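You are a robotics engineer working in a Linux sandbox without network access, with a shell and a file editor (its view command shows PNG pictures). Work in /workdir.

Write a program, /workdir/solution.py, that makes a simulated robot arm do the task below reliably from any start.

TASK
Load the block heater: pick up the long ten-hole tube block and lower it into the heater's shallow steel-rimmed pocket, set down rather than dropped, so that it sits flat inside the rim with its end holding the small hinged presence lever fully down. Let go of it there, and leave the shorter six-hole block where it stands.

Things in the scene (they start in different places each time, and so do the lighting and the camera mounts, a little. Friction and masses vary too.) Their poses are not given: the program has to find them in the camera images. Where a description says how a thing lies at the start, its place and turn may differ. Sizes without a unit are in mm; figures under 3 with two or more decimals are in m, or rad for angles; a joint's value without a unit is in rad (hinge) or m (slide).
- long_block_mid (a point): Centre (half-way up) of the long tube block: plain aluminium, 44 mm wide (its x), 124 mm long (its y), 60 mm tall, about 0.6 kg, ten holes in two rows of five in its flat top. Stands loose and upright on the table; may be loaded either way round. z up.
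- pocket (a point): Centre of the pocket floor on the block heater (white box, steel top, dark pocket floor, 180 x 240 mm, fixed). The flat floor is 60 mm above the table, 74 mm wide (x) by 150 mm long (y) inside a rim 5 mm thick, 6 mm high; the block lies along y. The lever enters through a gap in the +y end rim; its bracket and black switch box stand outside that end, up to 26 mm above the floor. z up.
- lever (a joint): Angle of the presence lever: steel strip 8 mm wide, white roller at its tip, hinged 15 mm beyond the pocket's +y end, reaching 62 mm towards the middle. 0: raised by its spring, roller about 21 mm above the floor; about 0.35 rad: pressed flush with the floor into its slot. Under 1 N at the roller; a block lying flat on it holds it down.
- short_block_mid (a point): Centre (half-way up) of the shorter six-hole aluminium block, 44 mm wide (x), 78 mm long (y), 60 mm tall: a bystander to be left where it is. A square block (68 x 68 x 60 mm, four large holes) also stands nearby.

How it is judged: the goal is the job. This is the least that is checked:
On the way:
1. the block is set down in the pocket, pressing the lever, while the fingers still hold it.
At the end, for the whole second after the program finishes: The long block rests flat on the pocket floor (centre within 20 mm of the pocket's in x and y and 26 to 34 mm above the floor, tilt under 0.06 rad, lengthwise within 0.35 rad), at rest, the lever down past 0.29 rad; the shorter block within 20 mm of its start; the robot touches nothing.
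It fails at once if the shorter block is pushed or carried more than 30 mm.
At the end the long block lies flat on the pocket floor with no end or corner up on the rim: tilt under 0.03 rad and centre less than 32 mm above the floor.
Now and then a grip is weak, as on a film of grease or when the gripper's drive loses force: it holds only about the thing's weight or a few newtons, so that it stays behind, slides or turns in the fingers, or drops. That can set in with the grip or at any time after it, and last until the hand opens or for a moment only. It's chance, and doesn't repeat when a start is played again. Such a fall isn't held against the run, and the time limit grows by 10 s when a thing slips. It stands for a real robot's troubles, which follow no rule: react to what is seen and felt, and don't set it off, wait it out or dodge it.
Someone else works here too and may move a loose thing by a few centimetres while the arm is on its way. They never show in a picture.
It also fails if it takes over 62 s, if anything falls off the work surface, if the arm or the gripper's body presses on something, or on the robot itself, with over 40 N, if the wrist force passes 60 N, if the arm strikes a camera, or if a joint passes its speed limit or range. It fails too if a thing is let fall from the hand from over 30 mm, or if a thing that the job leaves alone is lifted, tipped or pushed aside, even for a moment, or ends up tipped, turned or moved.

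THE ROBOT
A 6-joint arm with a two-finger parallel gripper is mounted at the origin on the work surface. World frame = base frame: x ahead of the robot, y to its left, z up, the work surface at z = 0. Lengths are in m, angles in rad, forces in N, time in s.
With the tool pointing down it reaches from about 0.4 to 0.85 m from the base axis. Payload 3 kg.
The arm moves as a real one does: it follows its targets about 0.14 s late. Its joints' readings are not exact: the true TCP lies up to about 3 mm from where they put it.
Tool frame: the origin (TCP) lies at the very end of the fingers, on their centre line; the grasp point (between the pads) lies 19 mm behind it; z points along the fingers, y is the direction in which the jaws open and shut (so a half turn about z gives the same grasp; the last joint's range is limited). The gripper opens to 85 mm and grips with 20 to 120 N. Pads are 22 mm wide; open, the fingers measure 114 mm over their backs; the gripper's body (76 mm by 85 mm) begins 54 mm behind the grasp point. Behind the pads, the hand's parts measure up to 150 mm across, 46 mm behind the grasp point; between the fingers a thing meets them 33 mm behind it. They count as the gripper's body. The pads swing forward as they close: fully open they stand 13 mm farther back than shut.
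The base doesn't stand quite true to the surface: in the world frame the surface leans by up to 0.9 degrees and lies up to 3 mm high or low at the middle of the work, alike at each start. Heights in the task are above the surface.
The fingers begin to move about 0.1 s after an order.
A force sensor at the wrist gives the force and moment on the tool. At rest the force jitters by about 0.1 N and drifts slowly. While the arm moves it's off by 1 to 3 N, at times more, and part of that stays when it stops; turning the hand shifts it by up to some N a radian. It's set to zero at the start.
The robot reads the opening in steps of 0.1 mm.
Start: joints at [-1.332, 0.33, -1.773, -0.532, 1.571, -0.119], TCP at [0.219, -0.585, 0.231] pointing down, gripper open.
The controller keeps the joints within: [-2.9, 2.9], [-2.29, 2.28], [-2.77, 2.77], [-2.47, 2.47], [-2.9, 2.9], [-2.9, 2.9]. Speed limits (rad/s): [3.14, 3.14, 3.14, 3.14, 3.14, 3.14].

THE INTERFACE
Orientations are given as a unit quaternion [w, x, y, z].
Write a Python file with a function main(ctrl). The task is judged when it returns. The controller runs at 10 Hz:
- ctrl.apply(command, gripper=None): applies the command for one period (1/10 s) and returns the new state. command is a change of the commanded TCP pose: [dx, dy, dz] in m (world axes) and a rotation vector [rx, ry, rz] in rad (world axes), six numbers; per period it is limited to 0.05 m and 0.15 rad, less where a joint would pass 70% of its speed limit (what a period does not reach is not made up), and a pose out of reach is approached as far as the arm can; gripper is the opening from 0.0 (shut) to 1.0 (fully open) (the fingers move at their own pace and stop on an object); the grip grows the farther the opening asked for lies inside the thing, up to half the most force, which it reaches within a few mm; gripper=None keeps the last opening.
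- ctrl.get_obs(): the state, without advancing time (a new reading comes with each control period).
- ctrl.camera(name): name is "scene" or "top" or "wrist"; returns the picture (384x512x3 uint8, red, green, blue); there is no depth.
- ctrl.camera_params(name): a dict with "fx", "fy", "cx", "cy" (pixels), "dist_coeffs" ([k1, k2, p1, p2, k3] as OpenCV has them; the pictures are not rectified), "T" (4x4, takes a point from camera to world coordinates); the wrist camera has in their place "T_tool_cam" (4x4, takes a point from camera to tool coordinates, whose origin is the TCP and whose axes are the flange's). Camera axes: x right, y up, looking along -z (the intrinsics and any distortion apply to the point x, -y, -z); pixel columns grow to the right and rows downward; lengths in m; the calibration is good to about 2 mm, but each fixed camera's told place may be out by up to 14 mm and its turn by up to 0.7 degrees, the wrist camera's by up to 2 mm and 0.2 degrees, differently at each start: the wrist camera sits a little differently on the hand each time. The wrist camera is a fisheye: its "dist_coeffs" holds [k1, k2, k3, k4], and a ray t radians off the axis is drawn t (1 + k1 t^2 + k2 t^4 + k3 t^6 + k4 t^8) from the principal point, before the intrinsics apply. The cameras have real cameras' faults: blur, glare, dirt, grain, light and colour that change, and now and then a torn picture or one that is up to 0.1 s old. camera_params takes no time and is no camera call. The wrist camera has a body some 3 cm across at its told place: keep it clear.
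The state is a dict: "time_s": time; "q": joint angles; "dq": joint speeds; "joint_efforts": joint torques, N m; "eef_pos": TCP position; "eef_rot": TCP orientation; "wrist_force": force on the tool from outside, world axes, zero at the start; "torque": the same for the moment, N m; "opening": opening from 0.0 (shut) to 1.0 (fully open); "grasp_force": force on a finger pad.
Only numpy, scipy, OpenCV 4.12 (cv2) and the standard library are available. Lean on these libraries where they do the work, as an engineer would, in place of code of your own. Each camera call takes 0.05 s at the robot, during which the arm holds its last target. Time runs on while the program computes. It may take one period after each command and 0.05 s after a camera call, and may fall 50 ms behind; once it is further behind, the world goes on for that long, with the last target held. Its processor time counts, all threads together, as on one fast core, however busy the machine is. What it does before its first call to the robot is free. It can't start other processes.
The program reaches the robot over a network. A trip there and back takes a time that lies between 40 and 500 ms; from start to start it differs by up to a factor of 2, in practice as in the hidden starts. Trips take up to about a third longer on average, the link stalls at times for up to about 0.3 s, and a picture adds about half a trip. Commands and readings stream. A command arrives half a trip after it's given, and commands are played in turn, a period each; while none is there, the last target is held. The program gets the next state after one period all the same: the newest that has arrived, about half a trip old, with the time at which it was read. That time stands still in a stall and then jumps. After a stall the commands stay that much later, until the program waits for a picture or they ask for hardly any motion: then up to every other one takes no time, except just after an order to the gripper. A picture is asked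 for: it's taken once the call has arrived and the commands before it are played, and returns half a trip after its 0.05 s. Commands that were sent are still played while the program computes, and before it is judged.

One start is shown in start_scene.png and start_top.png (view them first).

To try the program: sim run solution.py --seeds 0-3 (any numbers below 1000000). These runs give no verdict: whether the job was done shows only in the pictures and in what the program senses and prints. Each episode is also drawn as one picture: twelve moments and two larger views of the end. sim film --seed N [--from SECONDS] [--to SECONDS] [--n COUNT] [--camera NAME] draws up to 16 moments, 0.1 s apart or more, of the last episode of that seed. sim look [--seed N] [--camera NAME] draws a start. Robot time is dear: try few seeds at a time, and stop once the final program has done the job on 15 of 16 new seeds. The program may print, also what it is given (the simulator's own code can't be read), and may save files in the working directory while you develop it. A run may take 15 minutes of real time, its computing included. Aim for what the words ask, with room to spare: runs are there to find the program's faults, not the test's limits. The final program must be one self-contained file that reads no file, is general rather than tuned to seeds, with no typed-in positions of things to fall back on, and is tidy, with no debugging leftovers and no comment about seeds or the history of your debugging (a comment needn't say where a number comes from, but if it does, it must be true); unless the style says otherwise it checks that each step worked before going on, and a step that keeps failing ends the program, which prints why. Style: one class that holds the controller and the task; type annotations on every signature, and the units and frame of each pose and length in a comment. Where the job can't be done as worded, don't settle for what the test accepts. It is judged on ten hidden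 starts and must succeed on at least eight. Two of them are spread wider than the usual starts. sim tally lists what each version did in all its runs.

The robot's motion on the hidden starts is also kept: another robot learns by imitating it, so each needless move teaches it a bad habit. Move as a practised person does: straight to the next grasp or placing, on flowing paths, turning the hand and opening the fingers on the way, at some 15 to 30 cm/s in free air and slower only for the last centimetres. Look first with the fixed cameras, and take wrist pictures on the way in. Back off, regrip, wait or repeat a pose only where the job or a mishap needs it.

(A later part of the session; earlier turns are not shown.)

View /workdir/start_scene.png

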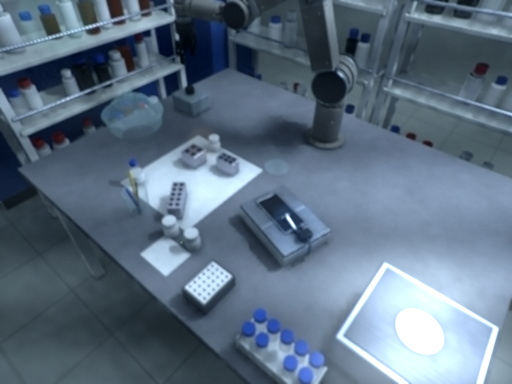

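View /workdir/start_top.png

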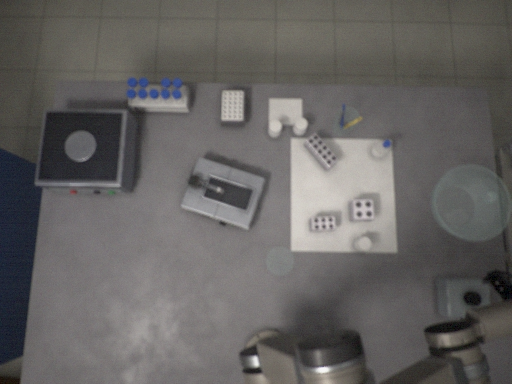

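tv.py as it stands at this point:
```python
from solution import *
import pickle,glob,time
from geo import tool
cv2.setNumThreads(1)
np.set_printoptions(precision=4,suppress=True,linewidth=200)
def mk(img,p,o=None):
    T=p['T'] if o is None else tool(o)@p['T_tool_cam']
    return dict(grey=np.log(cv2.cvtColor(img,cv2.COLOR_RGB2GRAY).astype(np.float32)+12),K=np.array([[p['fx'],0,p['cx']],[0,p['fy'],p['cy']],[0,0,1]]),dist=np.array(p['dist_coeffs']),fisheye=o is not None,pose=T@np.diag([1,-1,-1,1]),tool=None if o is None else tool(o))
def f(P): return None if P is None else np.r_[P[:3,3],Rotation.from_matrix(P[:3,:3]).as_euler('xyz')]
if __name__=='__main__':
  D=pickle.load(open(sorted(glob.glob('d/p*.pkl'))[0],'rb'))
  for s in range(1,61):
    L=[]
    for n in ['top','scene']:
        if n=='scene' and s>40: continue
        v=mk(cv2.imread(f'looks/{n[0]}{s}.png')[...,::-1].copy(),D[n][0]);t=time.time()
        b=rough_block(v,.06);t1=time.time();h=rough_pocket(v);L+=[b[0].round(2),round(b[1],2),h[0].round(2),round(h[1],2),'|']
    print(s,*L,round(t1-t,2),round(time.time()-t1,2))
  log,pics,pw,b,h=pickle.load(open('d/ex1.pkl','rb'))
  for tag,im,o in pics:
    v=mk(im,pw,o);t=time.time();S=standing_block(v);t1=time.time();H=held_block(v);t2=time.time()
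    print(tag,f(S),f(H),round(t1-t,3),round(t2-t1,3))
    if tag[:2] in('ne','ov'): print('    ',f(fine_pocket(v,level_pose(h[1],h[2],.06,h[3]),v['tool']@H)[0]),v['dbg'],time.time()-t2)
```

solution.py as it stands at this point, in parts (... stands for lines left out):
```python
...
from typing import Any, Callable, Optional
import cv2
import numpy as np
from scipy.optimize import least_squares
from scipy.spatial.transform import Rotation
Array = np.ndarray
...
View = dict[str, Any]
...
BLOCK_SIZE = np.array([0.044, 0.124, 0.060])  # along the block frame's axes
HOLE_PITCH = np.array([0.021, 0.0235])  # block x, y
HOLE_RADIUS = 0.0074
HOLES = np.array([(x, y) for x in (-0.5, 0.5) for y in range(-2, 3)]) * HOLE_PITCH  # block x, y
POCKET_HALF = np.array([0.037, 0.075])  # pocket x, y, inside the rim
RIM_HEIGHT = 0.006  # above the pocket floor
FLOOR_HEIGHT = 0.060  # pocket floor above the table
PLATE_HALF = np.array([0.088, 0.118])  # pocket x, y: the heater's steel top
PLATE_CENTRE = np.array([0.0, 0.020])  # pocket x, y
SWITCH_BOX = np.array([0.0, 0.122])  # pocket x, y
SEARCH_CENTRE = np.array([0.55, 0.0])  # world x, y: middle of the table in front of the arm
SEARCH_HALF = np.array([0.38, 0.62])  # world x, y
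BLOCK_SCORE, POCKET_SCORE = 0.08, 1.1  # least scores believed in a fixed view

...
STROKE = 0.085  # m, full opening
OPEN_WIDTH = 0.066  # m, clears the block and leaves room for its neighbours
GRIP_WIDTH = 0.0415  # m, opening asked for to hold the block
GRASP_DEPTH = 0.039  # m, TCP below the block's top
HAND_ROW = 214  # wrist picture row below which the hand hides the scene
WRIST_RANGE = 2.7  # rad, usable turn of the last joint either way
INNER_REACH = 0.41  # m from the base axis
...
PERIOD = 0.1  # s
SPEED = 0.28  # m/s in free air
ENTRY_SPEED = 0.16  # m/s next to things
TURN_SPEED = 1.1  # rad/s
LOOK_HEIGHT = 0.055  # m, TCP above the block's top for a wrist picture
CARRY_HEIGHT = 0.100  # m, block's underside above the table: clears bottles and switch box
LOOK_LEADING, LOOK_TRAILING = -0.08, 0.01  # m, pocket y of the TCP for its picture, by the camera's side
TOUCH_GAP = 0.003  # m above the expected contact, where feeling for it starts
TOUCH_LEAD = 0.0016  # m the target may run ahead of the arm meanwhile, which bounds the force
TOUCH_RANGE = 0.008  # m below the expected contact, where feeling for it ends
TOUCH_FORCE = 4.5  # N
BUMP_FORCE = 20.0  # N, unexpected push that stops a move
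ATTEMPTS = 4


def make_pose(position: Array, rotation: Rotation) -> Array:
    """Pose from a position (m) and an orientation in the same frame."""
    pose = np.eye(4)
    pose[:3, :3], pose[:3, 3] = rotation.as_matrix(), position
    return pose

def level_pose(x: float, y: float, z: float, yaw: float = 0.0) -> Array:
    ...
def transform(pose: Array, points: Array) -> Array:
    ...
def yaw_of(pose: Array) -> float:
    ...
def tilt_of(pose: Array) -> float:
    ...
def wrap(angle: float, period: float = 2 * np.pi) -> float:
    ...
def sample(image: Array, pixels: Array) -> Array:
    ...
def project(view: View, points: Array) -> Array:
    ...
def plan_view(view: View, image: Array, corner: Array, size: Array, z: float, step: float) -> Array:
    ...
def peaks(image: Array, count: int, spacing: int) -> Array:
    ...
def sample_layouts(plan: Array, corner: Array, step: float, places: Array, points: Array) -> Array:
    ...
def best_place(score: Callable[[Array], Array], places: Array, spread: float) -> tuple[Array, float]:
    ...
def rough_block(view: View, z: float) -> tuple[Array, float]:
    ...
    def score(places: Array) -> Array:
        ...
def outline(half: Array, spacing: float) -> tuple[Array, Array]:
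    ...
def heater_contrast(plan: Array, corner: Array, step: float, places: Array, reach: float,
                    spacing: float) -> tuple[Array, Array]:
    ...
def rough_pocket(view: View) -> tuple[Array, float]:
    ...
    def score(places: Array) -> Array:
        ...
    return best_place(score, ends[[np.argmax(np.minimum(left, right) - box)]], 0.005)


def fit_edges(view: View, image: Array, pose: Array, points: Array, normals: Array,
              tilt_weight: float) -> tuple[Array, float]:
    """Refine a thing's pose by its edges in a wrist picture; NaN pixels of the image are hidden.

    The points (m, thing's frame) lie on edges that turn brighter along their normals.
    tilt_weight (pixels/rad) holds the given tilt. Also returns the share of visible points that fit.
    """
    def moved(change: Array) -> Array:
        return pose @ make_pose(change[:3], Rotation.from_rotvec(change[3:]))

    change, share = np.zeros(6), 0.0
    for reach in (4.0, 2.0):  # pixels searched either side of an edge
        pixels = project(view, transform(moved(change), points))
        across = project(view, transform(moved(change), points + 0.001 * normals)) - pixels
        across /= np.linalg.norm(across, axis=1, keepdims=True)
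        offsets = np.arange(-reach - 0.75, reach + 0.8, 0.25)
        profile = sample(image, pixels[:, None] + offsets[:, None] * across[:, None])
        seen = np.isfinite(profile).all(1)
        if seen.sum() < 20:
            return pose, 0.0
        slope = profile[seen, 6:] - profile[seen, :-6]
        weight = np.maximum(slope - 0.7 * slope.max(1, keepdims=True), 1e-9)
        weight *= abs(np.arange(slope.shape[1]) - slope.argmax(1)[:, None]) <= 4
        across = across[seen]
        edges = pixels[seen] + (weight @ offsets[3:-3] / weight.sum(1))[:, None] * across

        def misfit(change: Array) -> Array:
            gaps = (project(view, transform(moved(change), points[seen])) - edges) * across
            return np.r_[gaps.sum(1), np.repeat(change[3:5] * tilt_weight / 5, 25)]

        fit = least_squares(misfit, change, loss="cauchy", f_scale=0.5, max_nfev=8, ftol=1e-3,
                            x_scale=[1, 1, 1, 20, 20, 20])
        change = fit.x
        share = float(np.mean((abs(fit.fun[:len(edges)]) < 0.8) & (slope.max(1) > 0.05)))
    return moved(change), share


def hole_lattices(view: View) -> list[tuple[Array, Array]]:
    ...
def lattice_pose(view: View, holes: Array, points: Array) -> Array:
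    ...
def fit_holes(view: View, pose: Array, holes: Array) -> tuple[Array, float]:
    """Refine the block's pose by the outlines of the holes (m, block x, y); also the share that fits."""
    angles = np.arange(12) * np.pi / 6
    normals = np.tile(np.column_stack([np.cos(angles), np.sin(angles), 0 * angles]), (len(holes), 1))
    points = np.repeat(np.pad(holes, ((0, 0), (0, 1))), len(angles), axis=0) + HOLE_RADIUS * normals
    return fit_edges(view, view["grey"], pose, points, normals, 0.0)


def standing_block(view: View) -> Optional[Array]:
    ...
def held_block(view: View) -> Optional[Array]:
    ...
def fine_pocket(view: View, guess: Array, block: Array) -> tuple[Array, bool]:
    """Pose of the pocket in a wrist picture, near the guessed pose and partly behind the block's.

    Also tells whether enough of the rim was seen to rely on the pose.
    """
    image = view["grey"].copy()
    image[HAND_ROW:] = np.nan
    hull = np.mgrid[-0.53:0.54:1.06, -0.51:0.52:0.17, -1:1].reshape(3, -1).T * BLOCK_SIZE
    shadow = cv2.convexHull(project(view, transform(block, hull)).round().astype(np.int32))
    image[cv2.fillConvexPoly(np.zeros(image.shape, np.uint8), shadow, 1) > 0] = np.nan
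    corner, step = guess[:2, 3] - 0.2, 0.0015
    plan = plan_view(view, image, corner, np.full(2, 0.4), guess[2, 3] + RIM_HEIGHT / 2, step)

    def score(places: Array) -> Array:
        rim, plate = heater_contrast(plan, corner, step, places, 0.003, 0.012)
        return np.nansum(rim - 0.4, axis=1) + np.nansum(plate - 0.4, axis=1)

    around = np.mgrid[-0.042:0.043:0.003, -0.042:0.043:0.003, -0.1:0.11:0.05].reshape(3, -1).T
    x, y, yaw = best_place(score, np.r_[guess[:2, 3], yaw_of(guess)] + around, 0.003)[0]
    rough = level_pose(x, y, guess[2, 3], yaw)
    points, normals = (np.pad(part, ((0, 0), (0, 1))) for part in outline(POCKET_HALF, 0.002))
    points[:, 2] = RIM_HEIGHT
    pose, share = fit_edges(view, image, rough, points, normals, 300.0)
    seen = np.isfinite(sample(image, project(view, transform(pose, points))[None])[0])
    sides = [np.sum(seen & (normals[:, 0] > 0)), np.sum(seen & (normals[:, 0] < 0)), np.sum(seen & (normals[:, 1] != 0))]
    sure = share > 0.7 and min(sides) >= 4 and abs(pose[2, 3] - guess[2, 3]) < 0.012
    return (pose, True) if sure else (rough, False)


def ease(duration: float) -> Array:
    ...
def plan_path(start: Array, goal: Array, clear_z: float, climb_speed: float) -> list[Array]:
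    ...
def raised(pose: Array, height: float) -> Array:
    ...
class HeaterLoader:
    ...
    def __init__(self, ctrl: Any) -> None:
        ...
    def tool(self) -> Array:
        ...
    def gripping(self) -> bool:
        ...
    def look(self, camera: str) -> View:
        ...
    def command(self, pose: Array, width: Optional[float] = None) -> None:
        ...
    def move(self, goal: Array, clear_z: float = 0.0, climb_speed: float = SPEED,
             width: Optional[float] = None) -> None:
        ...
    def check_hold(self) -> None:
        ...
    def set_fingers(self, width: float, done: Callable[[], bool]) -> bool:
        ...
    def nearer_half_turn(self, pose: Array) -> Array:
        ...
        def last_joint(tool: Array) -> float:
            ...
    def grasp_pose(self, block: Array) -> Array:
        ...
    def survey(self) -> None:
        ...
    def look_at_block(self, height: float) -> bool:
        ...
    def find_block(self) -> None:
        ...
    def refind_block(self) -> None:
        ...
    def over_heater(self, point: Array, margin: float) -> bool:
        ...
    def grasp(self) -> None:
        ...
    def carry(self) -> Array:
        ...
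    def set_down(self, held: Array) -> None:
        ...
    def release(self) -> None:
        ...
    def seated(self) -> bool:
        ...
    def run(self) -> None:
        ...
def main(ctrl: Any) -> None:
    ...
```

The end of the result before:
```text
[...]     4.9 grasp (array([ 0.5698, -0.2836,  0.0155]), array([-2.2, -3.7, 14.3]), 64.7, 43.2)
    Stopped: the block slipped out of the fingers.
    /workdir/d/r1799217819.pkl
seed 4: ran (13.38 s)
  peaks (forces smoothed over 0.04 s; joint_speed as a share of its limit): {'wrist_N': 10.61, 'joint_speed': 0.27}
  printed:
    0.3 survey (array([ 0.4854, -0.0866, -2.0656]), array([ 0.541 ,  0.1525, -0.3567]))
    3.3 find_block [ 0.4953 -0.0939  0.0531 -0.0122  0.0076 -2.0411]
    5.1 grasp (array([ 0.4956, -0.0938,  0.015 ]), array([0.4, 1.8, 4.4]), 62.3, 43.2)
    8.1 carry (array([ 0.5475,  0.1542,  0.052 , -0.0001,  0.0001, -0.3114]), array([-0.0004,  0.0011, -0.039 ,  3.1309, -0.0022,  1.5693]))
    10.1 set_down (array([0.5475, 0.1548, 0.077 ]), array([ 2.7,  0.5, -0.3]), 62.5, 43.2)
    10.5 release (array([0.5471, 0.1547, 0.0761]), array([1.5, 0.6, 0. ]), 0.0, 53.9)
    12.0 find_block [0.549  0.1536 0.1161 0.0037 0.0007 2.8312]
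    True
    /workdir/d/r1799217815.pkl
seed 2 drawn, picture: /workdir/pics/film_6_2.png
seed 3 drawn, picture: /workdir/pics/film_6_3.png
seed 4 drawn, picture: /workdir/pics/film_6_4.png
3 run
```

```bash
cd /workdir; cat > show.py <<'E'
import pickle,sys,numpy as np
np.set_printoptions(precision=4,suppress=True,linewidth=200)
log,pics,ev=pickle.load(open(sys.argv[1],'rb'));a,b=float(sys.argv[2]),float(sys.argv[3])
p=log[0][2]['eef_pos'].copy();pk={q[4]:q for q in pics}
for i,(c,g,o) in enumerate(log):
    if i in pk and a<=pk[i][3]['time_s']<=b: print('PIC',pk[i][0],round(pk[i][3]['time_s'],2),pk[i][3]['eef_pos'])
    p=p+c[:3]
    if a<=o['time_s']<=b: print(i,f"{o['time_s']:.2f}",p,g and round(g,2),o['eef_pos'],o['wrist_force'].round(1),o['torque'].round(2),round(o['opening']*85,1),round(o['grasp_force'],1))
E
python3 show.py d/r1799217819.pkl 1.7 8; python3 show.py d/r1799217817.pkl 2.3 14
```

View /workdir/pics/film_6_2.png

```text
12 1.70 [ 0.4553 -0.4107  0.1558] None [ 0.3638 -0.4802  0.191 ] [ 0.4 -0.   1. ] [ 0.  0. -0.] 66.0 0.0
13 1.78 [ 0.4768 -0.3949  0.149 ] None [ 0.3809 -0.4676  0.1857] [-0.1 -0.1 -0.5] [0.01 0.01 0.01] 66.0 0.0
14 1.90 [ 0.4983 -0.379   0.1422] None [ 0.4041 -0.4505  0.1784] [-0.1 -1.  -1.2] [-0.  0.  0.] 66.0 0.0
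15 2.00 [ 0.5198 -0.3632  0.1354] None [ 0.4244 -0.434   0.1704] [-0.5  0.2  0.8] [-0.02  0.   -0.01] 66.0 0.0
16 2.10 [ 0.5413 -0.3473  0.1286] None [ 0.4441 -0.4163  0.1609] [-1.5 -0.  -0.3] [ 0.03  0.02 -0.01] 66.0 0.0
17 2.20 [ 0.561  -0.3328  0.1224] None [ 0.4653 -0.4005  0.154 ] [-0.3  0.3 -0.3] [-0.  0.  0.] 66.0 0.0
18 2.29 [ 0.5753 -0.3222  0.1178] None [ 0.4849 -0.3861  0.1479] [ 0.8 -0.   0.1] [ 0.01  0.01 -0.  ] 66.0 0.0
19 2.38 [ 0.5825 -0.3169  0.1155] None [ 0.5046 -0.3717  0.1417] [-0.9  0.6  0.9] [0.02 0.01 0.01] 66.0 0.0
20 2.51 [ 0.5842 -0.3156  0.115 ] None [ 0.5311 -0.3522  0.1334] [-0.8 -0.5 -0.4] [-0.01 -0.01 -0.  ] 66.0 0.0
21 2.61 [ 0.5842 -0.3156  0.115 ] None [ 0.5507 -0.3376  0.1272] [ 0.2  0.2 -1.3] [ 0.02 -0.02  0.01] 66.0 0.0
22 2.70 [ 0.5842 -0.3156  0.115 ] None [ 0.5654 -0.3269  0.1226] [ 0.8  0.7 -1.4] [ 0.04 -0.05 -0.  ] 66.0 0.0
PIC wrist 3.19 [ 0.584  -0.3159  0.1157]
23 3.27 [ 0.5836 -0.3143  0.1138] None [ 0.5841 -0.3159  0.1157] [-0.2 -0.1 -0.4] [-0.01 -0.01  0.  ] 66.0 0.0
24 3.38 [ 0.5812 -0.3089  0.109 ] None [ 0.5842 -0.3159  0.1156] [-0.3 -0.2 -0.3] [ 0.01  0.01 -0.01] 66.0 0.0
25 3.47 [ 0.577  -0.2995  0.0994] None [ 0.5842 -0.3159  0.1156] [-0.3 -0.2 -0.4] [ 0.01  0.01 -0.01] 66.0 0.0
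26 3.57 [ 0.5727 -0.2901  0.0863] None [ 0.5843 -0.3157  0.1155] [-0.7 -0.  -0.6] [0.02 0.02 0.  ] 66.0 0.0
27 3.68 [ 0.5703 -0.2847  0.072 ] None [ 0.5859 -0.3152  0.1168] [ 0.2 -0.6  0.7] [-0.03 -0.01  0.01] 66.0 0.0
28 3.78 [ 0.5697 -0.2834  0.0576] None [ 0.5831 -0.3097  0.1111] [ 0.4 -0.6  0.6] [-0.01  0.    0.  ] 66.0 0.0
29 3.88 [ 0.5697 -0.2834  0.0433] None [ 0.5792 -0.3019  0.1022] [-0.3  0.2  0.2] [ 0.01  0.   -0.01] 66.0 0.0
30 3.95 [ 0.5697 -0.2834  0.0301] None [ 0.5768 -0.2966  0.095 ] [-0.2  0.4  0.4] [ 0.01  0.   -0.  ] 66.0 0.0
31 4.08 [ 0.5697 -0.2834  0.0206] None [ 0.5734 -0.2887  0.0791] [-0.7  0.1 -0. ] [ 0.02  0.02 -0.01] 66.0 0.0
32 4.18 [ 0.5697 -0.2834  0.0158] None [ 0.572  -0.2857  0.0645] [ 0.2  0.3 -0.9] [0.   0.02 0.  ] 66.0 0.0
33 4.28 [ 0.5697 -0.2834  0.0146] None [ 0.5716 -0.2848  0.0516] [ 0.4  0.1 -0.1] [0.01 0.01 0.01] 66.0 0.0
34 4.39 [ 0.5697 -0.2834  0.0146] 0.49 [ 0.5712 -0.2845  0.0363] [-0.5 -0.2 -0.4] [-0.    0.01 -0.01] 66.0 0.0
35 4.47 [ 0.5697 -0.2834  0.0146] None [ 0.5707 -0.2841  0.0271] [-0.3  0.4 -0.2] [0.   0.01 0.02] 66.0 0.0
36 4.58 [ 0.5697 -0.2834  0.0146] None [ 0.57   -0.2836  0.0198] [-0.4  0.2 -0.4] [0. 0. 0.] 66.0 0.0
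37 4.66 [ 0.5697 -0.2834  0.0146] None [ 0.5697 -0.2835  0.0167] [-0.3  0.3 -0.4] [0.01 0.02 0.  ] 66.0 0.0
38 4.78 [ 0.5697 -0.2834  0.0146] None [ 0.5696 -0.2834  0.0154] [-0.5  0.1 -0.5] [ 0.01  0.   -0.01] 54.1 0.0
39 4.87 [ 0.5697 -0.2834  0.0146] None [ 0.5698 -0.2836  0.0155] [-2.2 -3.7 14.3] [-0.17 -0.02 -0.05] 43.2 64.7
40 4.98 [ 0.5697 -0.2834  0.0167] None [ 0.5698 -0.2837  0.0156] [-0.3 -1.   2.2] [ 0.01  0.   -0.02] 43.2 63.0
41 5.08 [ 0.5697 -0.2834  0.025 ] None [ 0.5698 -0.2836  0.0155] [ 0.  -0.3  1.9] [ 0.1  -0.16  0.01] 43.2 63.1
42 5.18 [ 0.5697 -0.2834  0.0417] None [ 0.5698 -0.2837  0.0155] [ 0.1 -0.1  1.9] [ 0.13 -0.18  0.01] 43.2 63.1
43 5.27 [ 0.5697 -0.2834  0.0646] None [ 0.5698 -0.2836  0.0155] [ 0.1 -0.1  1.9] [ 0.13 -0.18  0.01] 43.2 63.1
44 5.34 [ 0.5697 -0.2821  0.0875] None [ 0.5698 -0.2836  0.0155] [-0.  -0.1  1.9] [ 0.13 -0.19  0.  ] 43.2 63.1
45 5.47 [ 0.5698 -0.2769  0.1042] None [ 0.5692 -0.2833  0.019 ] [-0.7  0.5 -6.3] [ 0.08  0.01 -0.01] 43.2 55.8
46 5.57 [ 0.5699 -0.2665  0.1125] None [ 0.5699 -0.2837  0.0329] [-0.  -0.6 -3.4] [-0.06  0.07  0.  ] 43.2 34.4
47 5.69 [ 0.5702 -0.2523  0.1146] None [ 0.5701 -0.2838  0.0575] [-0.5  0.3  0.2] [-0.01 -0.01  0.  ] 41.5 0.0
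20 2.38 [ 0.5586 -0.1885  0.1351] None [ 0.4987 -0.255   0.1528] [-0.9  0.3  0. ] [-0.01 -0.    0.01] 66.0 0.0
21 2.48 [ 0.5765 -0.1676  0.1301] None [ 0.5166 -0.2343  0.1479] [-0.9 -0.1 -0.3] [ 0.01  0.   -0.  ] 66.0 0.0
22 2.56 [ 0.5944 -0.1468  0.1251] None [ 0.5315 -0.217   0.1438] [-0.   0.2  0.8] [-0.    0.01  0.01] 66.0 0.0
23 2.68 [ 0.6108 -0.1276  0.1205] None [ 0.5538 -0.1912  0.1377] [-1.   0.1 -0.3] [-0.    0.01 -0.01] 66.0 0.0
24 2.77 [ 0.6227 -0.1137  0.1171] None [ 0.5703 -0.1723  0.1333] [-0.1  1.6 -1.2] [-0.01 -0.    0.  ] 66.0 0.0
25 2.87 [ 0.6286 -0.1067  0.1154] None [ 0.5858 -0.1548  0.1296] [-0.7  0.8  0. ] [ 0.01 -0.   -0.01] 66.0 0.0
26 2.98 [ 0.6301 -0.105   0.115 ] None [ 0.6033 -0.1359  0.1261] [0.3 0.2 0.1] [ 0.03 -0.02  0.  ] 66.0 0.0
27 3.06 [ 0.6301 -0.105   0.115 ] None [ 0.6146 -0.1234  0.1237] [-0.2  0.5  0.5] [ 0.04 -0.03 -0.01] 66.0 0.0
28 3.17 [ 0.6301 -0.105   0.115 ] None [ 0.6239 -0.1122  0.1198] [ 0.6  1.  -0. ] [ 0.04 -0.03  0.  ] 66.0 0.0
PIC wrist 3.51 [ 0.6299 -0.1056  0.116 ]
29 3.59 [ 0.6305 -0.1057  0.1138] None [ 0.63   -0.1055  0.1158] [0.1 0.1 0.2] [-0.01 -0.    0.01] 66.0 0.0
30 3.71 [ 0.6315 -0.108   0.1091] None [ 0.6301 -0.1054  0.1157] [-0.1  0.3  0.3] [-0.    0.01 -0.  ] 66.0 0.0
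31 3.81 [ 0.6328 -0.1109  0.0996] None [ 0.6301 -0.1055  0.1152] [-0.2  0.6  0.5] [-0.01 -0.   -0.  ] 66.0 0.0
32 3.91 [ 0.6338 -0.1132  0.0865] None [ 0.6299 -0.1054  0.1126] [-0.2  0.9  1. ] [-0.01 -0.   -0.  ] 66.0 0.0
33 3.99 [ 0.6342 -0.1139  0.0723] None [ 0.6301 -0.1055  0.108 ] [0.  0.9 0.1] [-0.01  0.    0.  ] 66.0 0.0
34 4.11 [ 0.6342 -0.1139  0.058 ] None [ 0.6326 -0.1068  0.0988] [-0.3  0.5  0.6] [ 0.01 -0.01 -0.01] 66.0 0.0
35 4.21 [ 0.6342 -0.1139  0.0438] None [ 0.6338 -0.1096  0.087 ] [-0.4  0.8  0.4] [-0.02 -0.01 -0.01] 66.0 0.0
36 4.31 [ 0.6342 -0.1139  0.0307] None [ 0.6348 -0.1111  0.0745] [0.1 0.3 0.2] [-0.02  0.   -0.01] 66.0 0.0
37 4.38 [ 0.6342 -0.1139  0.0212] None [ 0.6356 -0.1116  0.0649] [-0.7  0.4  0. ] [-0.    0.01  0.01] 66.0 0.0
38 4.51 [ 0.6342 -0.1139  0.0164] None [ 0.636  -0.1118  0.0478] [-1.2  0.8  0.9] [-0.01 -0.01 -0.01] 66.0 0.0
39 4.60 [ 0.6342 -0.1139  0.0152] None [ 0.6356 -0.1118  0.0358] [0.1 0.4 0.1] [ 0.01 -0.    0.  ] 66.0 0.0
40 4.71 [ 0.6342 -0.1139  0.0152] 0.49 [ 0.6349 -0.1123  0.0247] [ 0.1 -0.1  0.3] [-0.01  0.    0.01] 66.0 0.0
41 4.81 [ 0.6342 -0.1139  0.0152] None [ 0.6343 -0.1129  0.0188] [ 0.3  0.8 -0.6] [-0.   -0.   -0.01] 66.0 0.0
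42 4.91 [ 0.6342 -0.1139  0.0152] None [ 0.634  -0.1135  0.0164] [-0.1  0.3 -0.4] [ 0.01 -0.   -0.  ] 64.6 0.0
43 5.00 [ 0.6342 -0.1139  0.0152] None [ 0.634  -0.1138  0.0158] [-0.2  0.5 -0.3] [-0. -0.  0.] 51.7 0.0
44 5.10 [ 0.6342 -0.1139  0.0152] None [ 0.6343 -0.1141  0.0161] [-0.4 -0.3  4.2] [ 0.04  0.27 -0.02] 43.2 63.5
45 5.22 [ 0.6342 -0.1139  0.0173] None [ 0.6343 -0.1141  0.0161] [0.1 1.  2.6] [ 0.28  0.13 -0.02] 43.2 63.6
46 5.31 [ 0.6342 -0.1139  0.0257] None [ 0.6343 -0.1141  0.0161] [0.3 1.1 2.6] [ 0.28  0.13 -0.  ] 43.2 63.6
47 5.41 [ 0.6342 -0.1139  0.0423] None [ 0.6343 -0.114   0.0161] [0.3 1.1 2.7] [0.28 0.14 0.  ] 43.2 63.6
48 5.51 [ 0.6342 -0.1139  0.0652] None [ 0.6342 -0.114   0.0163] [ 0.   0.5 -8.4] [ 0.02 -0.09 -0.  ] 43.2 62.5
49 5.61 [ 0.6329 -0.1128  0.0882] None [ 0.634  -0.114   0.0233] [-0.7  1.  -8.7] [-0.01  0.03 -0.  ] 43.2 62.5
50 5.71 [ 0.6277 -0.1083  0.1048] None [ 0.6353 -0.1144  0.0399] [ 1.   0.1 -7.9] [-0.   -0.01 -0.01] 43.2 62.5
51 5.81 [ 0.6173 -0.0994  0.1132] None [ 0.6353 -0.1144  0.0605] [ 0.4  0.6 -8.6] [-0.01 -0.02 -0.02] 43.2 62.4
52 5.91 [ 0.603  -0.0871  0.1152] None [ 0.6348 -0.1142  0.0827] [ 1.5 -1.4 -5.5] [-0.06 -0.17 -0.01] 43.2 62.5
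53 5.98 [ 0.5874 -0.0737  0.1152] None [ 0.6318 -0.1133  0.0969] [ 1.2  0.3 -6. ] [-0.03 -0.12 -0.  ] 43.2 62.5
54 6.11 [ 0.5718 -0.0603  0.1152] None [ 0.6203 -0.1063  0.1105] [ 0.9 -0.4 -5.2] [-0.09 -0.13 -0.01] 43.2 62.5
55 6.21 [ 0.5562 -0.0469  0.1152] None [ 0.6052 -0.0947  0.1123] [-0.9  0.7 -8.3] [-0.01  0.08 -0.01] 43.2 62.6
56 6.29 [ 0.5406 -0.0334  0.1152] None [ 0.593  -0.084   0.1134] [ 0.5  0.1 -7.1] [-0.03 -0.03  0.01] 43.2 62.6
57 6.39 [ 0.525  -0.02    0.1152] None [ 0.5784 -0.0711  0.1139] [-0.5  0.7 -8.5] [-0.02 -0.01 -0.01] 43.2 62.7
58 6.52 [ 0.5107 -0.0077  0.1152] None [ 0.5598 -0.0548  0.1141] [ 0.4 -0.2 -7.2] [-0.01 -0.02  0.01] 43.2 62.7
59 6.61 [0.5003 0.0012 0.1152] None [ 0.5458 -0.0425  0.1142] [-0.4 -0.3 -8.4] [-0.01  0.    0.02] 43.2 62.6
60 6.69 [0.4951 0.0057 0.1152] None [ 0.5331 -0.0313  0.1143] [-0.3  0.8 -8.5] [ 0.   -0.   -0.01] 43.2 62.6
61 6.79 [0.4938 0.0068 0.1152] None [ 0.5188 -0.0187  0.1143] [ 0.1  1.6 -7.4] [0.02 0.06 0.  ] 43.2 62.6
62 6.89 [0.4938 0.0068 0.1152] None [ 0.5073 -0.0085  0.1144] [-1.   1.  -6.3] [0.07 0.09 0.01] 43.2 62.6
63 7.02 [0.4938 0.0068 0.1152] None [ 0.4988 -0.0011  0.1145] [-0.6  0.7 -7.4] [0.03 0.05 0.01] 43.2 62.6
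PIC wrist 7.33 [0.4942 0.0054 0.1155]
64 7.42 [0.4941 0.0091 0.1152] None [0.494  0.006  0.1156] [-0.6  0.5 -7.3] [ 0.01 -0.01  0.  ] 43.2 62.6
65 7.53 [0.4949 0.0183 0.1152] None [0.494  0.0063 0.1157] [-0.4  0.6 -7.1] [ 0.01 -0.    0.  ] 43.2 62.6
66 7.61 [0.4966 0.0368 0.1152] None [0.4939 0.0069 0.1157] [-0.3  0.2 -6.8] [-0.04 -0.01  0.01] 43.2 62.6
67 7.72 [0.4987 0.0598 0.1143] None [0.4939 0.01   0.1157] [-0.4 -0.6 -7.7] [-0.11 -0.01  0.  ] 43.2 62.6
68 7.83 [0.5004 0.0782 0.1105] None [0.4936 0.0201 0.1157] [-1.1 -1.4 -6.6] [-0.14 -0.03 -0.  ] 43.2 62.6
69 7.92 [0.5013 0.0875 0.1028] None [0.495  0.0352 0.1171] [-0.8 -0.8 -6.5] [-0.13 -0.    0.  ] 43.2 62.5
70 8.00 [0.5015 0.0898 0.0932] None [0.4969 0.0518 0.1169] [-0.3  0.7 -5.6] [ 0.01 -0.04 -0.01] 43.2 62.5
71 8.12 [0.5015 0.0898 0.0856] None [0.4975 0.0738 0.1112] [-0.8  1.5 -6. ] [0.09 0.06 0.01] 43.2 62.6
72 8.22 [0.5015 0.0898 0.0817] None [0.4993 0.0834 0.1051] [-0.6  1.2 -6.6] [ 0.13 -0.03  0.01] 43.2 62.5
73 8.31 [0.5015 0.0898 0.0808] None [0.5003 0.0878 0.0973] [-0.8  1.4 -7.7] [ 0.06  0.03 -0.  ] 43.2 62.5
74 8.43 [0.5015 0.0898 0.0807] None [0.5016 0.0894 0.0898] [ 0.1  0.1 -7. ] [ 0.01 -0.01 -0.01] 43.2 62.5
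75 8.52 [0.5015 0.0898 0.0806] None [0.5023 0.0896 0.0859] [-0.5  0.1 -7. ] [-0.01 -0.01  0.  ] 43.2 62.5
76 8.62 [0.5015 0.0898 0.0805] None [0.5026 0.0897 0.0834] [-0.6  0.2 -7. ] [-0.01  0.01 -0.01] 43.2 62.5
77 8.72 [0.5015 0.0898 0.0804] None [0.5027 0.0896 0.0825] [-0.3  0.3 -7. ] [-0.01  0.   -0.  ] 43.2 62.5
78 8.81 [0.5015 0.0898 0.0803] None [0.5027 0.0897 0.0822] [-0.4  0.  -6.7] [-0.01  0.01 -0.  ] 43.2 62.5
79 8.92 [0.5015 0.0898 0.0802] None [0.5027 0.0896 0.082 ] [-0.4  0.2 -6.7] [-0.02 -0.    0.  ] 43.2 62.5
80 9.02 [0.5015 0.0898 0.0801] None [0.5027 0.0896 0.0818] [-0.5  0.3 -6.7] [-0.02 -0.    0.  ] 43.2 62.5
81 9.12 [0.5015 0.0898 0.08  ] None [0.5027 0.0897 0.0817] [ 1.3  0.2 -5.6] [ 0.   -0.24 -0.01] 43.2 62.5
82 9.22 [0.5015 0.0898 0.0799] None [0.5019 0.0896 0.081 ] [-0.4  0.4 -7.1] [ 0.01 -0.02 -0.  ] 43.2 62.5
83 9.32 [0.5015 0.0898 0.0795] None [0.5016 0.0896 0.0807] [-0.4  0.3 -6.8] [ 0.03 -0.02  0.01] 43.2 62.5
84 9.42 [0.5015 0.0898 0.0791] None [0.5014 0.0896 0.0805] [-1.   0.4 -7.3] [0.01 0.03 0.01] 43.2 62.6
85 9.53 [0.5015 0.0898 0.0789] None [0.5017 0.0896 0.0806] [-0.7  0.1 -6.6] [-0.01 -0.01 -0.  ] 43.2 62.5
86 9.62 [0.5015 0.0898 0.0788] None [0.5017 0.0896 0.0803] [-0.7  0.3 -6.6] [-0.02 -0.01 -0.  ] 43.2 62.5
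87 9.62 [0.5015 0.0898 0.0787] None [0.5017 0.0896 0.0803] [-0.7  0.3 -6.6] [-0.02 -0.01 -0.  ] 43.2 62.5
88 9.83 [0.5015 0.0898 0.0786] None [0.5018 0.0896 0.0797] [-0.6  0.4 -6.5] [-0.01  0.    0.01] 43.2 62.5
89 9.93 [0.5015 0.0898 0.0781] None [0.5018 0.0896 0.0796] [-0.8  0.3 -6.6] [-0.02 -0.   -0.01] 43.2 62.5
90 10.02 [0.5015 0.0898 0.078 ] None [0.5013 0.0896 0.0792] [-0.8  0.6 -6.6] [-0.   -0.02  0.  ] 43.2 62.5
91 10.12 [0.5015 0.0898 0.0776] None [0.5012 0.0896 0.079 ] [-0.6  0.3 -6.7] [-0.02  0.01  0.01] 43.2 62.6
92 10.22 [0.5015 0.0898 0.0774] None [0.5012 0.0896 0.0787] [-0.6  0.4 -6.7] [ 0.    0.01 -0.  ] 43.2 62.6
93 10.31 [0.5015 0.0898 0.0771] None [0.5013 0.0896 0.0785] [-0.5  0.4 -6.7] [0.   0.   0.02] 43.2 62.6
94 10.43 [0.5015 0.0898 0.077 ] None [0.5013 0.0896 0.0782] [-0.7  0.4 -6.7] [-0.01  0.01  0.01] 43.2 62.6
95 10.53 [0.5015 0.0898 0.0766] None [0.5014 0.0896 0.078 ] [-0.8  0.3 -6.4] [ 0.01  0.01 -0.01] 43.2 62.5
96 10.62 [0.5015 0.0898 0.0764] None [0.5015 0.0896 0.0779] [-1.1  0.2 -4.4] [0.08 0.02 0.02] 43.2 62.7
97 10.72 [0.5015 0.0898 0.0763] None [0.5016 0.0896 0.0778] [-1.4  0.2 -1.8] [0.15 0.03 0.03] 43.2 63.1
98 10.82 [0.5015 0.0898 0.0763] 0.78 [0.5018 0.0896 0.0777] [-2.1  0.1  2.3] [0.2  0.11 0.04] 43.2 63.6
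99 10.93 [0.5015 0.0898 0.0763] None [0.502  0.0896 0.0777] [-3.3  0.   7.5] [0.17 0.26 0.01] 43.2 64.3
100 11.03 [0.5015 0.0898 0.0763] None [0.5021 0.0896 0.0777] [-3.6  0.1  8.6] [0.16 0.3  0.01] 43.2 64.4
101 11.12 [0.5015 0.0898 0.0763] None [0.5019 0.0896 0.0773] [-0.4  0.3  0.2] [-0.02 -0.    0.  ] 56.3 0.0
102 11.22 [0.5015 0.0898 0.0783] 0.78 [0.5019 0.0896 0.0772] [-0.3  0.3  0.1] [-0.    0.01  0.01] 65.9 0.0
103 11.32 [0.5015 0.0898 0.0862] None [0.5019 0.0896 0.0772] [-0.4  0.4  0.1] [-0.01 -0.01 -0.  ] 66.0 0.0
104 11.41 [0.5015 0.0898 0.1022] None [0.5019 0.0896 0.0772] [-0.5  0.4  0.1] [-0.01 -0.01 -0.01] 66.0 0.0
105 11.53 [0.5015 0.0898 0.1241] None [0.5015 0.0896 0.0774] [-0.1  0.5 -0.7] [-0.   -0.03  0.  ] 66.0 0.0
106 11.60 [0.5015 0.0898 0.146 ] None [0.4999 0.0896 0.0803] [-0.5  0.4 -0.9] [-0.01 -0.01  0.  ] 66.0 0.0
107 11.72 [0.5016 0.0897 0.162 ] None [0.4972 0.0895 0.0923] [-0.4  1.2 -0.7] [-0.01  0.01  0.01] 66.0 0.0
108 11.82 [0.5018 0.0895 0.1699] None [0.4976 0.0895 0.1122] [-0.6 -0.3 -0.1] [ 0.   -0.02 -0.  ] 66.0 0.0
109 11.93 [0.5022 0.0892 0.1719] None [0.498  0.0895 0.1324] [-0.5  0.5  0.6] [-0.01 -0.02 -0.01] 66.0 0.0
110 12.02 [0.5025 0.089  0.1719] None [0.4983 0.0895 0.1482] [-0.7  0.5  0.4] [-0.01 -0.01  0.01] 66.0 0.0
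111 12.12 [0.5025 0.0889 0.1719] None [0.4984 0.0895 0.16  ] [-0.2  0.5 -0.2] [-0.   -0.    0.01] 66.0 0.0
112 12.22 [0.5025 0.0889 0.1719] None [0.4991 0.0895 0.1654] [0.  0.2 0.3] [-0.   -0.01 -0.  ] 66.0 0.0
113 12.32 [0.5025 0.0889 0.1719] None [0.5004 0.0896 0.169 ] [-0.4  0.4  0.1] [-0.01 -0.01  0.  ] 66.0 0.0
```

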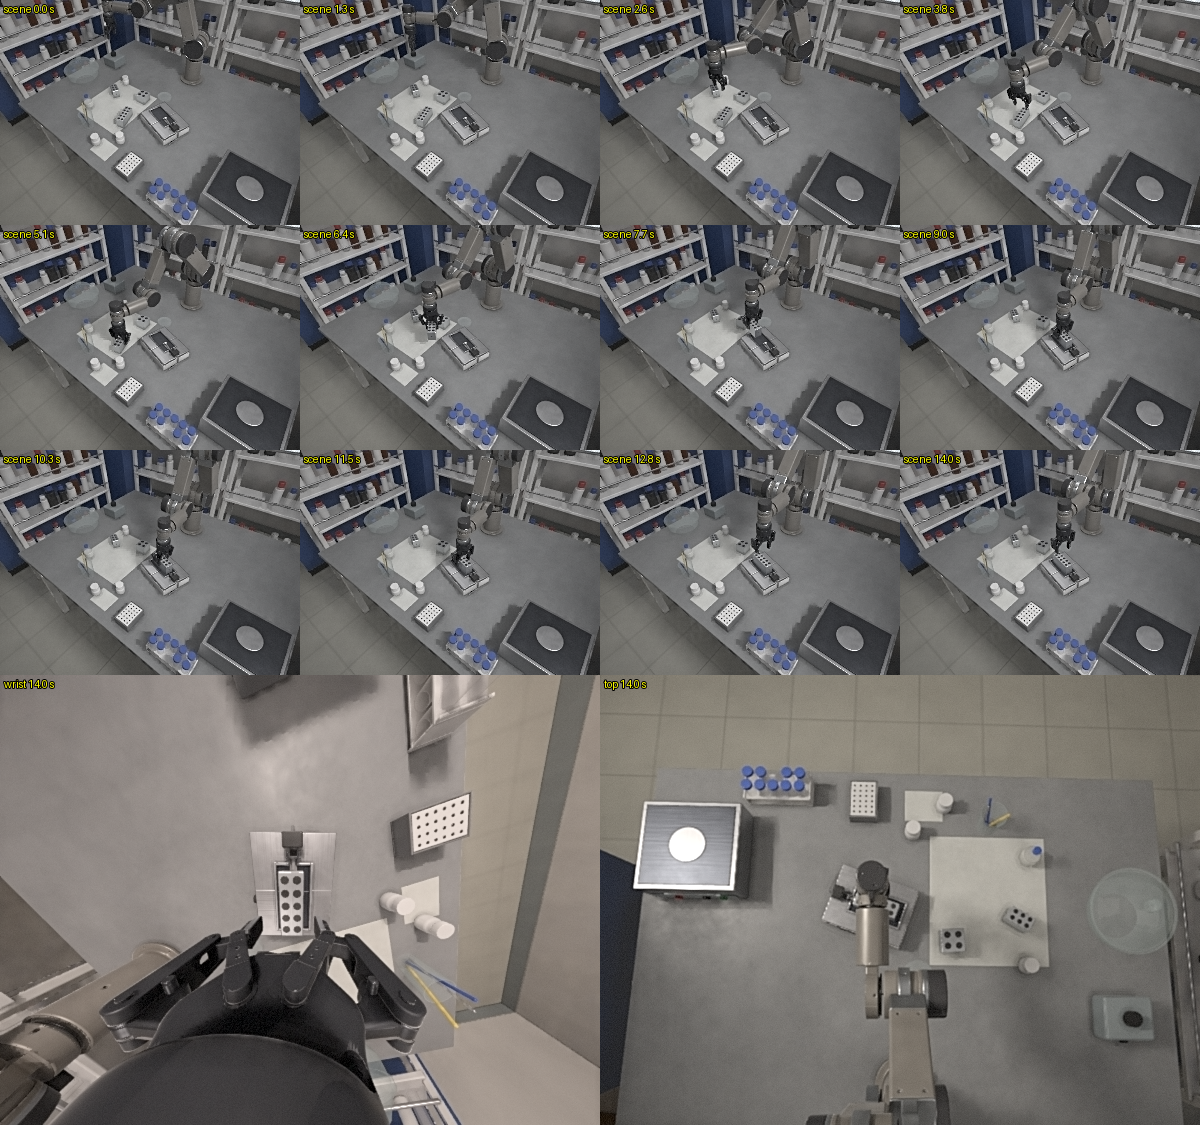

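```bash
cd /workdir; cat > t3.py <<'E'
from tv import *
import sys
J=[]
log,pics,pw,b,h=pickle.load(open('d/ex1.pkl','rb'))
V=[(pics[i][1],pw,pics[i][2],level_pose(.6135,.2377,.057,.369)) for i in (6,10)]
for fn,z in (('d/r1799217817.pkl',.057),('d/r1799217815.pkl',.056)):
    log,pics,ev=pickle.load(open(fn,'rb'));P=[e for e in ev if e[0]=='carry'][0][3].copy();P[2,3]=z
    V.append((*pics[2][1:4],P))
for im,p,o,P in V:
    v=mk(im,p,o)
    X,Y=np.meshgrid(np.arange(-.11,.11,.00025),np.arange(.02,-.12,-.00025));uv=project(v,transform(P,np.stack([X,Y,X*0],-1).reshape(-1,3))).reshape(*X.shape,2).astype(np.float32)
    im=cv2.remap(im,uv,None,cv2.INTER_CUBIC)[:560,:880,::-1].copy()
    for x in (-1,1): cv2.drawMarker(im,(int(440+x*88/.25),int((20+98)/.25)),(0,0,255),markerSize=40)
    J.append(im)
cv2.imwrite('m.png',np.vstack([np.hstack(J[:2]),np.hstack(J[2:])]))
E
python3 t3.py
```

View /workdir/m.png

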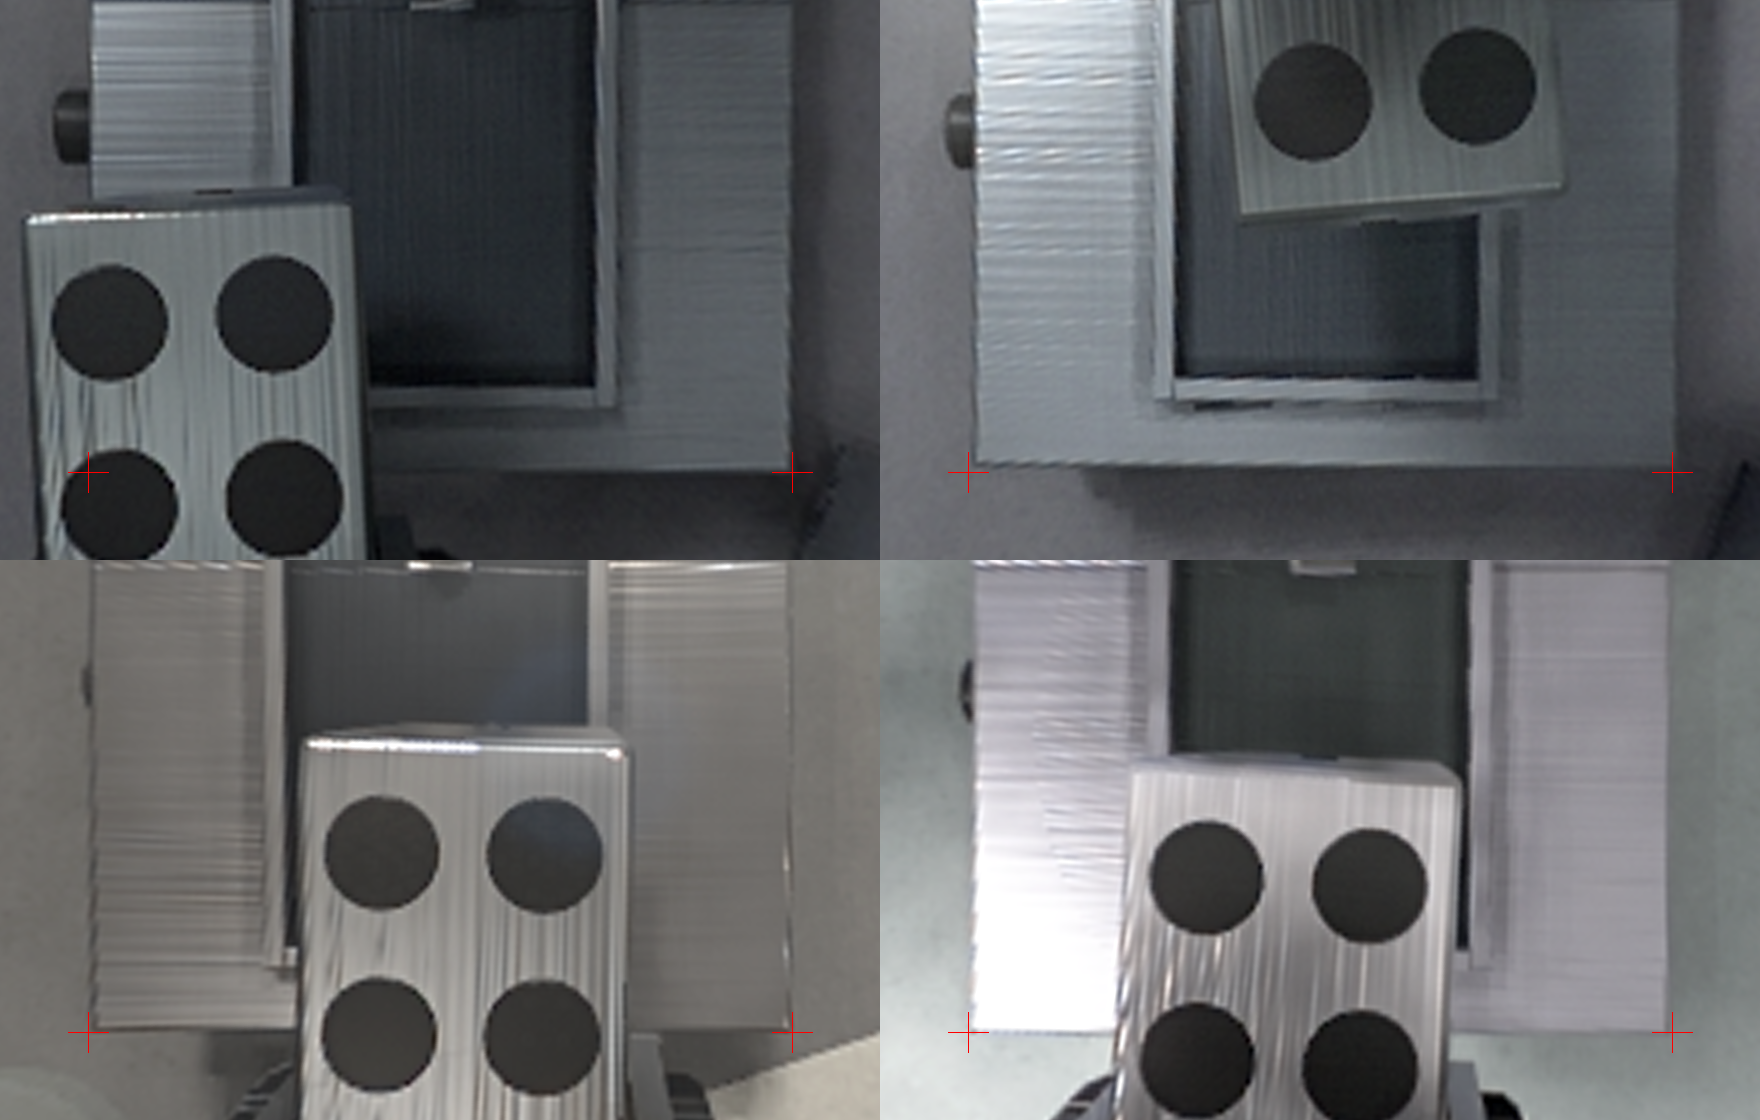

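```bash
cd /workdir; python3 - <<'E'
s=open('solution.py').read()
def rep(a,b):
    global s
    assert s.count(a)==1,(s.count(a),a); s=s.replace(a,b)
def between(a,b,new):
    global s
    i=s.index(a); j=s.index(b,i); s=s[:i]+new+s[j:]
rep("np.array([0.088, 0.118])","np.array([0.0872, 0.1173])")
rep("""              tilt_weight: float) ->""","""              either_way: Array, tilt_weight: float) ->""")
rep("""lie on edges that turn brighter along their normals.
    tilt_weight (pixels/rad) holds the given tilt. Also returns the share of visible points that fit.""",
"""lie on edges that turn brighter along their normals, or, where
    either_way is set, brighter or darker. tilt_weight (pixels/rad) holds the given tilt.
    Also returns the share of the visible points that fit.""")
rep("""        slope = profile[seen, 6:] - profile[seen, :-6]
""","""        slope = profile[seen, 6:] - profile[seen, :-6]
        slope = np.where(either_way[seen, None], abs(slope), slope)
""")
rep("points, normals, 0.0)","points, normals, np.zeros(len(points), bool), 0.0)")
between("    points, normals = (np.pad(part","def ease",'''    (rim, rim_normals), (plate, plate_normals) = outline(POCKET_HALF, 0.003), outline(PLATE_HALF, 0.003)
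    on_plate = np.arange(len(rim) + len(plate)) >= len(rim)
    points = np.column_stack([np.vstack([rim, plate + PLATE_CENTRE]), RIM_HEIGHT * ~on_plate])
    normals = np.pad(np.vstack([rim_normals, plate_normals]), ((0, 0), (0, 1)))
    pose, share = fit_edges(view, image, rough, points, normals, on_plate, 300.0)
    seen = np.isfinite(sample(image, project(view, transform(pose, points))[None])[0])
    pinned = min(np.sum(seen & ~on_plate), np.sum(seen & (normals[:, 1] != 0))) >= 15
    DBG.append((round(share,2), np.sum(seen & ~on_plate), np.sum(seen & (normals[:, 1] != 0))))
    sure = share > 0.7 and pinned and abs(pose[2, 3] - guess[2, 3]) < 0.012
    return (pose, True) if sure else (rough, False)


''')
rep("ATTEMPTS = 4\n","ATTEMPTS = 4\nDBG = []\n")
open('solution.py','w').write(s)
E
cat > t4.py <<'E'
from tv import *
import sys
log,pics,pw,b,h=pickle.load(open('d/ex1.pkl','rb'))
V=[(pics[i][1],pw,pics[i][2],level_pose(.6135,.2377,.057,.369)) for i in (6,7,8,9,10)]
for fn,z in (('d/r1799217817.pkl',.057),('d/r1799217815.pkl',.056)):
    log,pics,ev=pickle.load(open(fn,'rb'));P=[e for e in ev if e[0]=='carry'][0][3].copy();P[2,3]=z
    V.append((*pics[2][1:4],P))
rng=np.random.default_rng(0)
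for im,p,o,P in V:
    v=mk(im,p,o);H=held_block(v);print(f(P))
    for k in range(4):
        G=P@level_pose(*rng.uniform(-.035,.035,2),rng.uniform(-.005,.005),rng.uniform(-.08,.08));t=time.time()
        Q,ok=fine_pocket(v,G,v['tool']@H);print('   ',(f(Q)-f(P))*1000,ok,DBG[-1],round(time.time()-t,2))
E
OPENBLAS_NUM_THREADS=1 python3 t4.py
```

```text
[0.6135 0.2377 0.057  0.     0.     0.369 ]
    [ 0.0251 -0.1297  0.3095  0.855  -1.3939 -1.3397] True (0.88, np.int64(106), np.int64(103)) 0.11
    [ 0.0403 -0.2009  0.4714  1.4571 -1.4122 -2.1468] True (0.9, np.int64(106), np.int64(103)) 0.05
    [ 0.0468 -0.228   0.5123  1.5564 -1.4497 -2.163 ] True (0.9, np.int64(106), np.int64(103)) 0.05
    [ 0.0455 -0.2277  0.5106  1.4843 -1.4661 -2.2376] True (0.9, np.int64(106), np.int64(103)) 0.05
[0.6135 0.2377 0.057  0.     0.     0.369 ]
    [ 0.8264 -0.23    1.5232 -0.1327 -2.6232 -5.2699] True (0.93, np.int64(62), np.int64(56)) 0.06
    [ 0.8254 -0.2294  1.5149 -0.3356 -2.5367 -5.8053] True (0.93, np.int64(62), np.int64(56)) 0.05
    [ 0.7873 -0.3865  1.5995 -0.265  -2.1563 -7.606 ] True (0.94, np.int64(62), np.int64(56)) 0.05
    [ 0.7678 -0.3889  1.6501 -0.2141 -2.1478 -8.497 ] True (0.94, np.int64(62), np.int64(56)) 0.06
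[0.6135 0.2377 0.057  0.     0.     0.369 ]
    [ 1.2824  0.3119  1.1295  0.452  -1.3605 -4.0967] True (0.96, np.int64(22), np.int64(47)) 0.05
    [ 1.2814  0.3283  1.1586  0.3472 -1.2999 -4.1677] True (0.96, np.int64(22), np.int64(47)) 0.05
    [ 1.2447  0.305   1.1397  0.4176 -1.3586 -4.5484] True (0.95, np.int64(22), np.int64(47)) 0.05
    [ 1.2945  0.3374  1.1848  0.4175 -1.3948 -3.8294] True (0.97, np.int64(22), np.int64(47)) 0.05
[0.6135 0.2377 0.057  0.     0.     0.369 ]
    [ 0.2731  1.0118  0.9441 -1.039  -0.5914 -3.6263] True (0.84, np.int64(35), np.int64(67)) 0.05
    [ 0.3502  0.9558  0.836  -1.164  -0.8728 -2.8641] True (0.88, np.int64(35), np.int64(68)) 0.05
    [ 0.3958  0.923   0.889  -1.0172 -0.731  -2.5713] True (0.89, np.int64(35), np.int64(68)) 0.05
    [ 0.4323  0.8559  0.7434 -0.8398 -0.5425 -3.9726] True (0.89, np.int64(35), np.int64(67)) 0.05
[0.6135 0.2377 0.057  0.     0.     0.369 ]
    [ 0.921   1.6386  0.6587  1.8361 -2.2236 -3.7964] True (1.0, np.int64(67), np.int64(77)) 0.06
    [ 0.9244  1.6342  0.6518  1.8312 -2.2186 -3.8848] True (1.0, np.int64(67), np.int64(77)) 0.05
    [ 0.9214  1.6375  0.6509  1.8474 -2.2168 -3.748 ] True (1.0, np.int64(67), np.int64(77)) 0.05
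    [ 0.9201  1.6434  0.6247  1.6432 -2.2757 -3.6753] True (1.0, np.int64(67), np.int64(77)) 0.05
[ 0.5026  0.089   0.057   0.0003  0.0001 -0.3159]
    [ 0.2542  0.7855 -0.6577 -0.0926 -1.4958  2.21  ] True (0.86, np.int64(72), np.int64(56)) 0.06
    [ 0.0992  0.4504 -0.2351 -0.8831 -1.044   2.7915] True (0.86, np.int64(72), np.int64(56)) 0.05
    [ 0.1271  0.4939 -0.1874 -1.3413 -0.995   2.6005] True (0.87, np.int64(72), np.int64(56)) 0.06
    [ 0.1637  0.5615 -0.3382 -0.5374 -1.1843  2.5428] True (0.86, np.int64(72), np.int64(56)) 0.06
[ 0.5475  0.1542  0.056  -0.0001  0.0001 -0.3114]
    [-0.2147 -0.4877 -1.3678  6.3291  0.4479 -1.1476] True (0.9, np.int64(77), np.int64(74)) 0.06
    [-0.2077 -0.4537 -1.3697  6.1545  0.3866 -1.1201] True (0.9, np.int64(77), np.int64(75)) 0.06
    [-0.229  -0.4367 -1.3766  5.7461  0.2085 -0.5946] True (0.87, np.int64(77), np.int64(74)) 0.05
    [-0.2417 -0.5322 -1.3821  6.3431  0.2489 -0.4875] True (0.89, np.int64(77), np.int64(73)) 0.05
```

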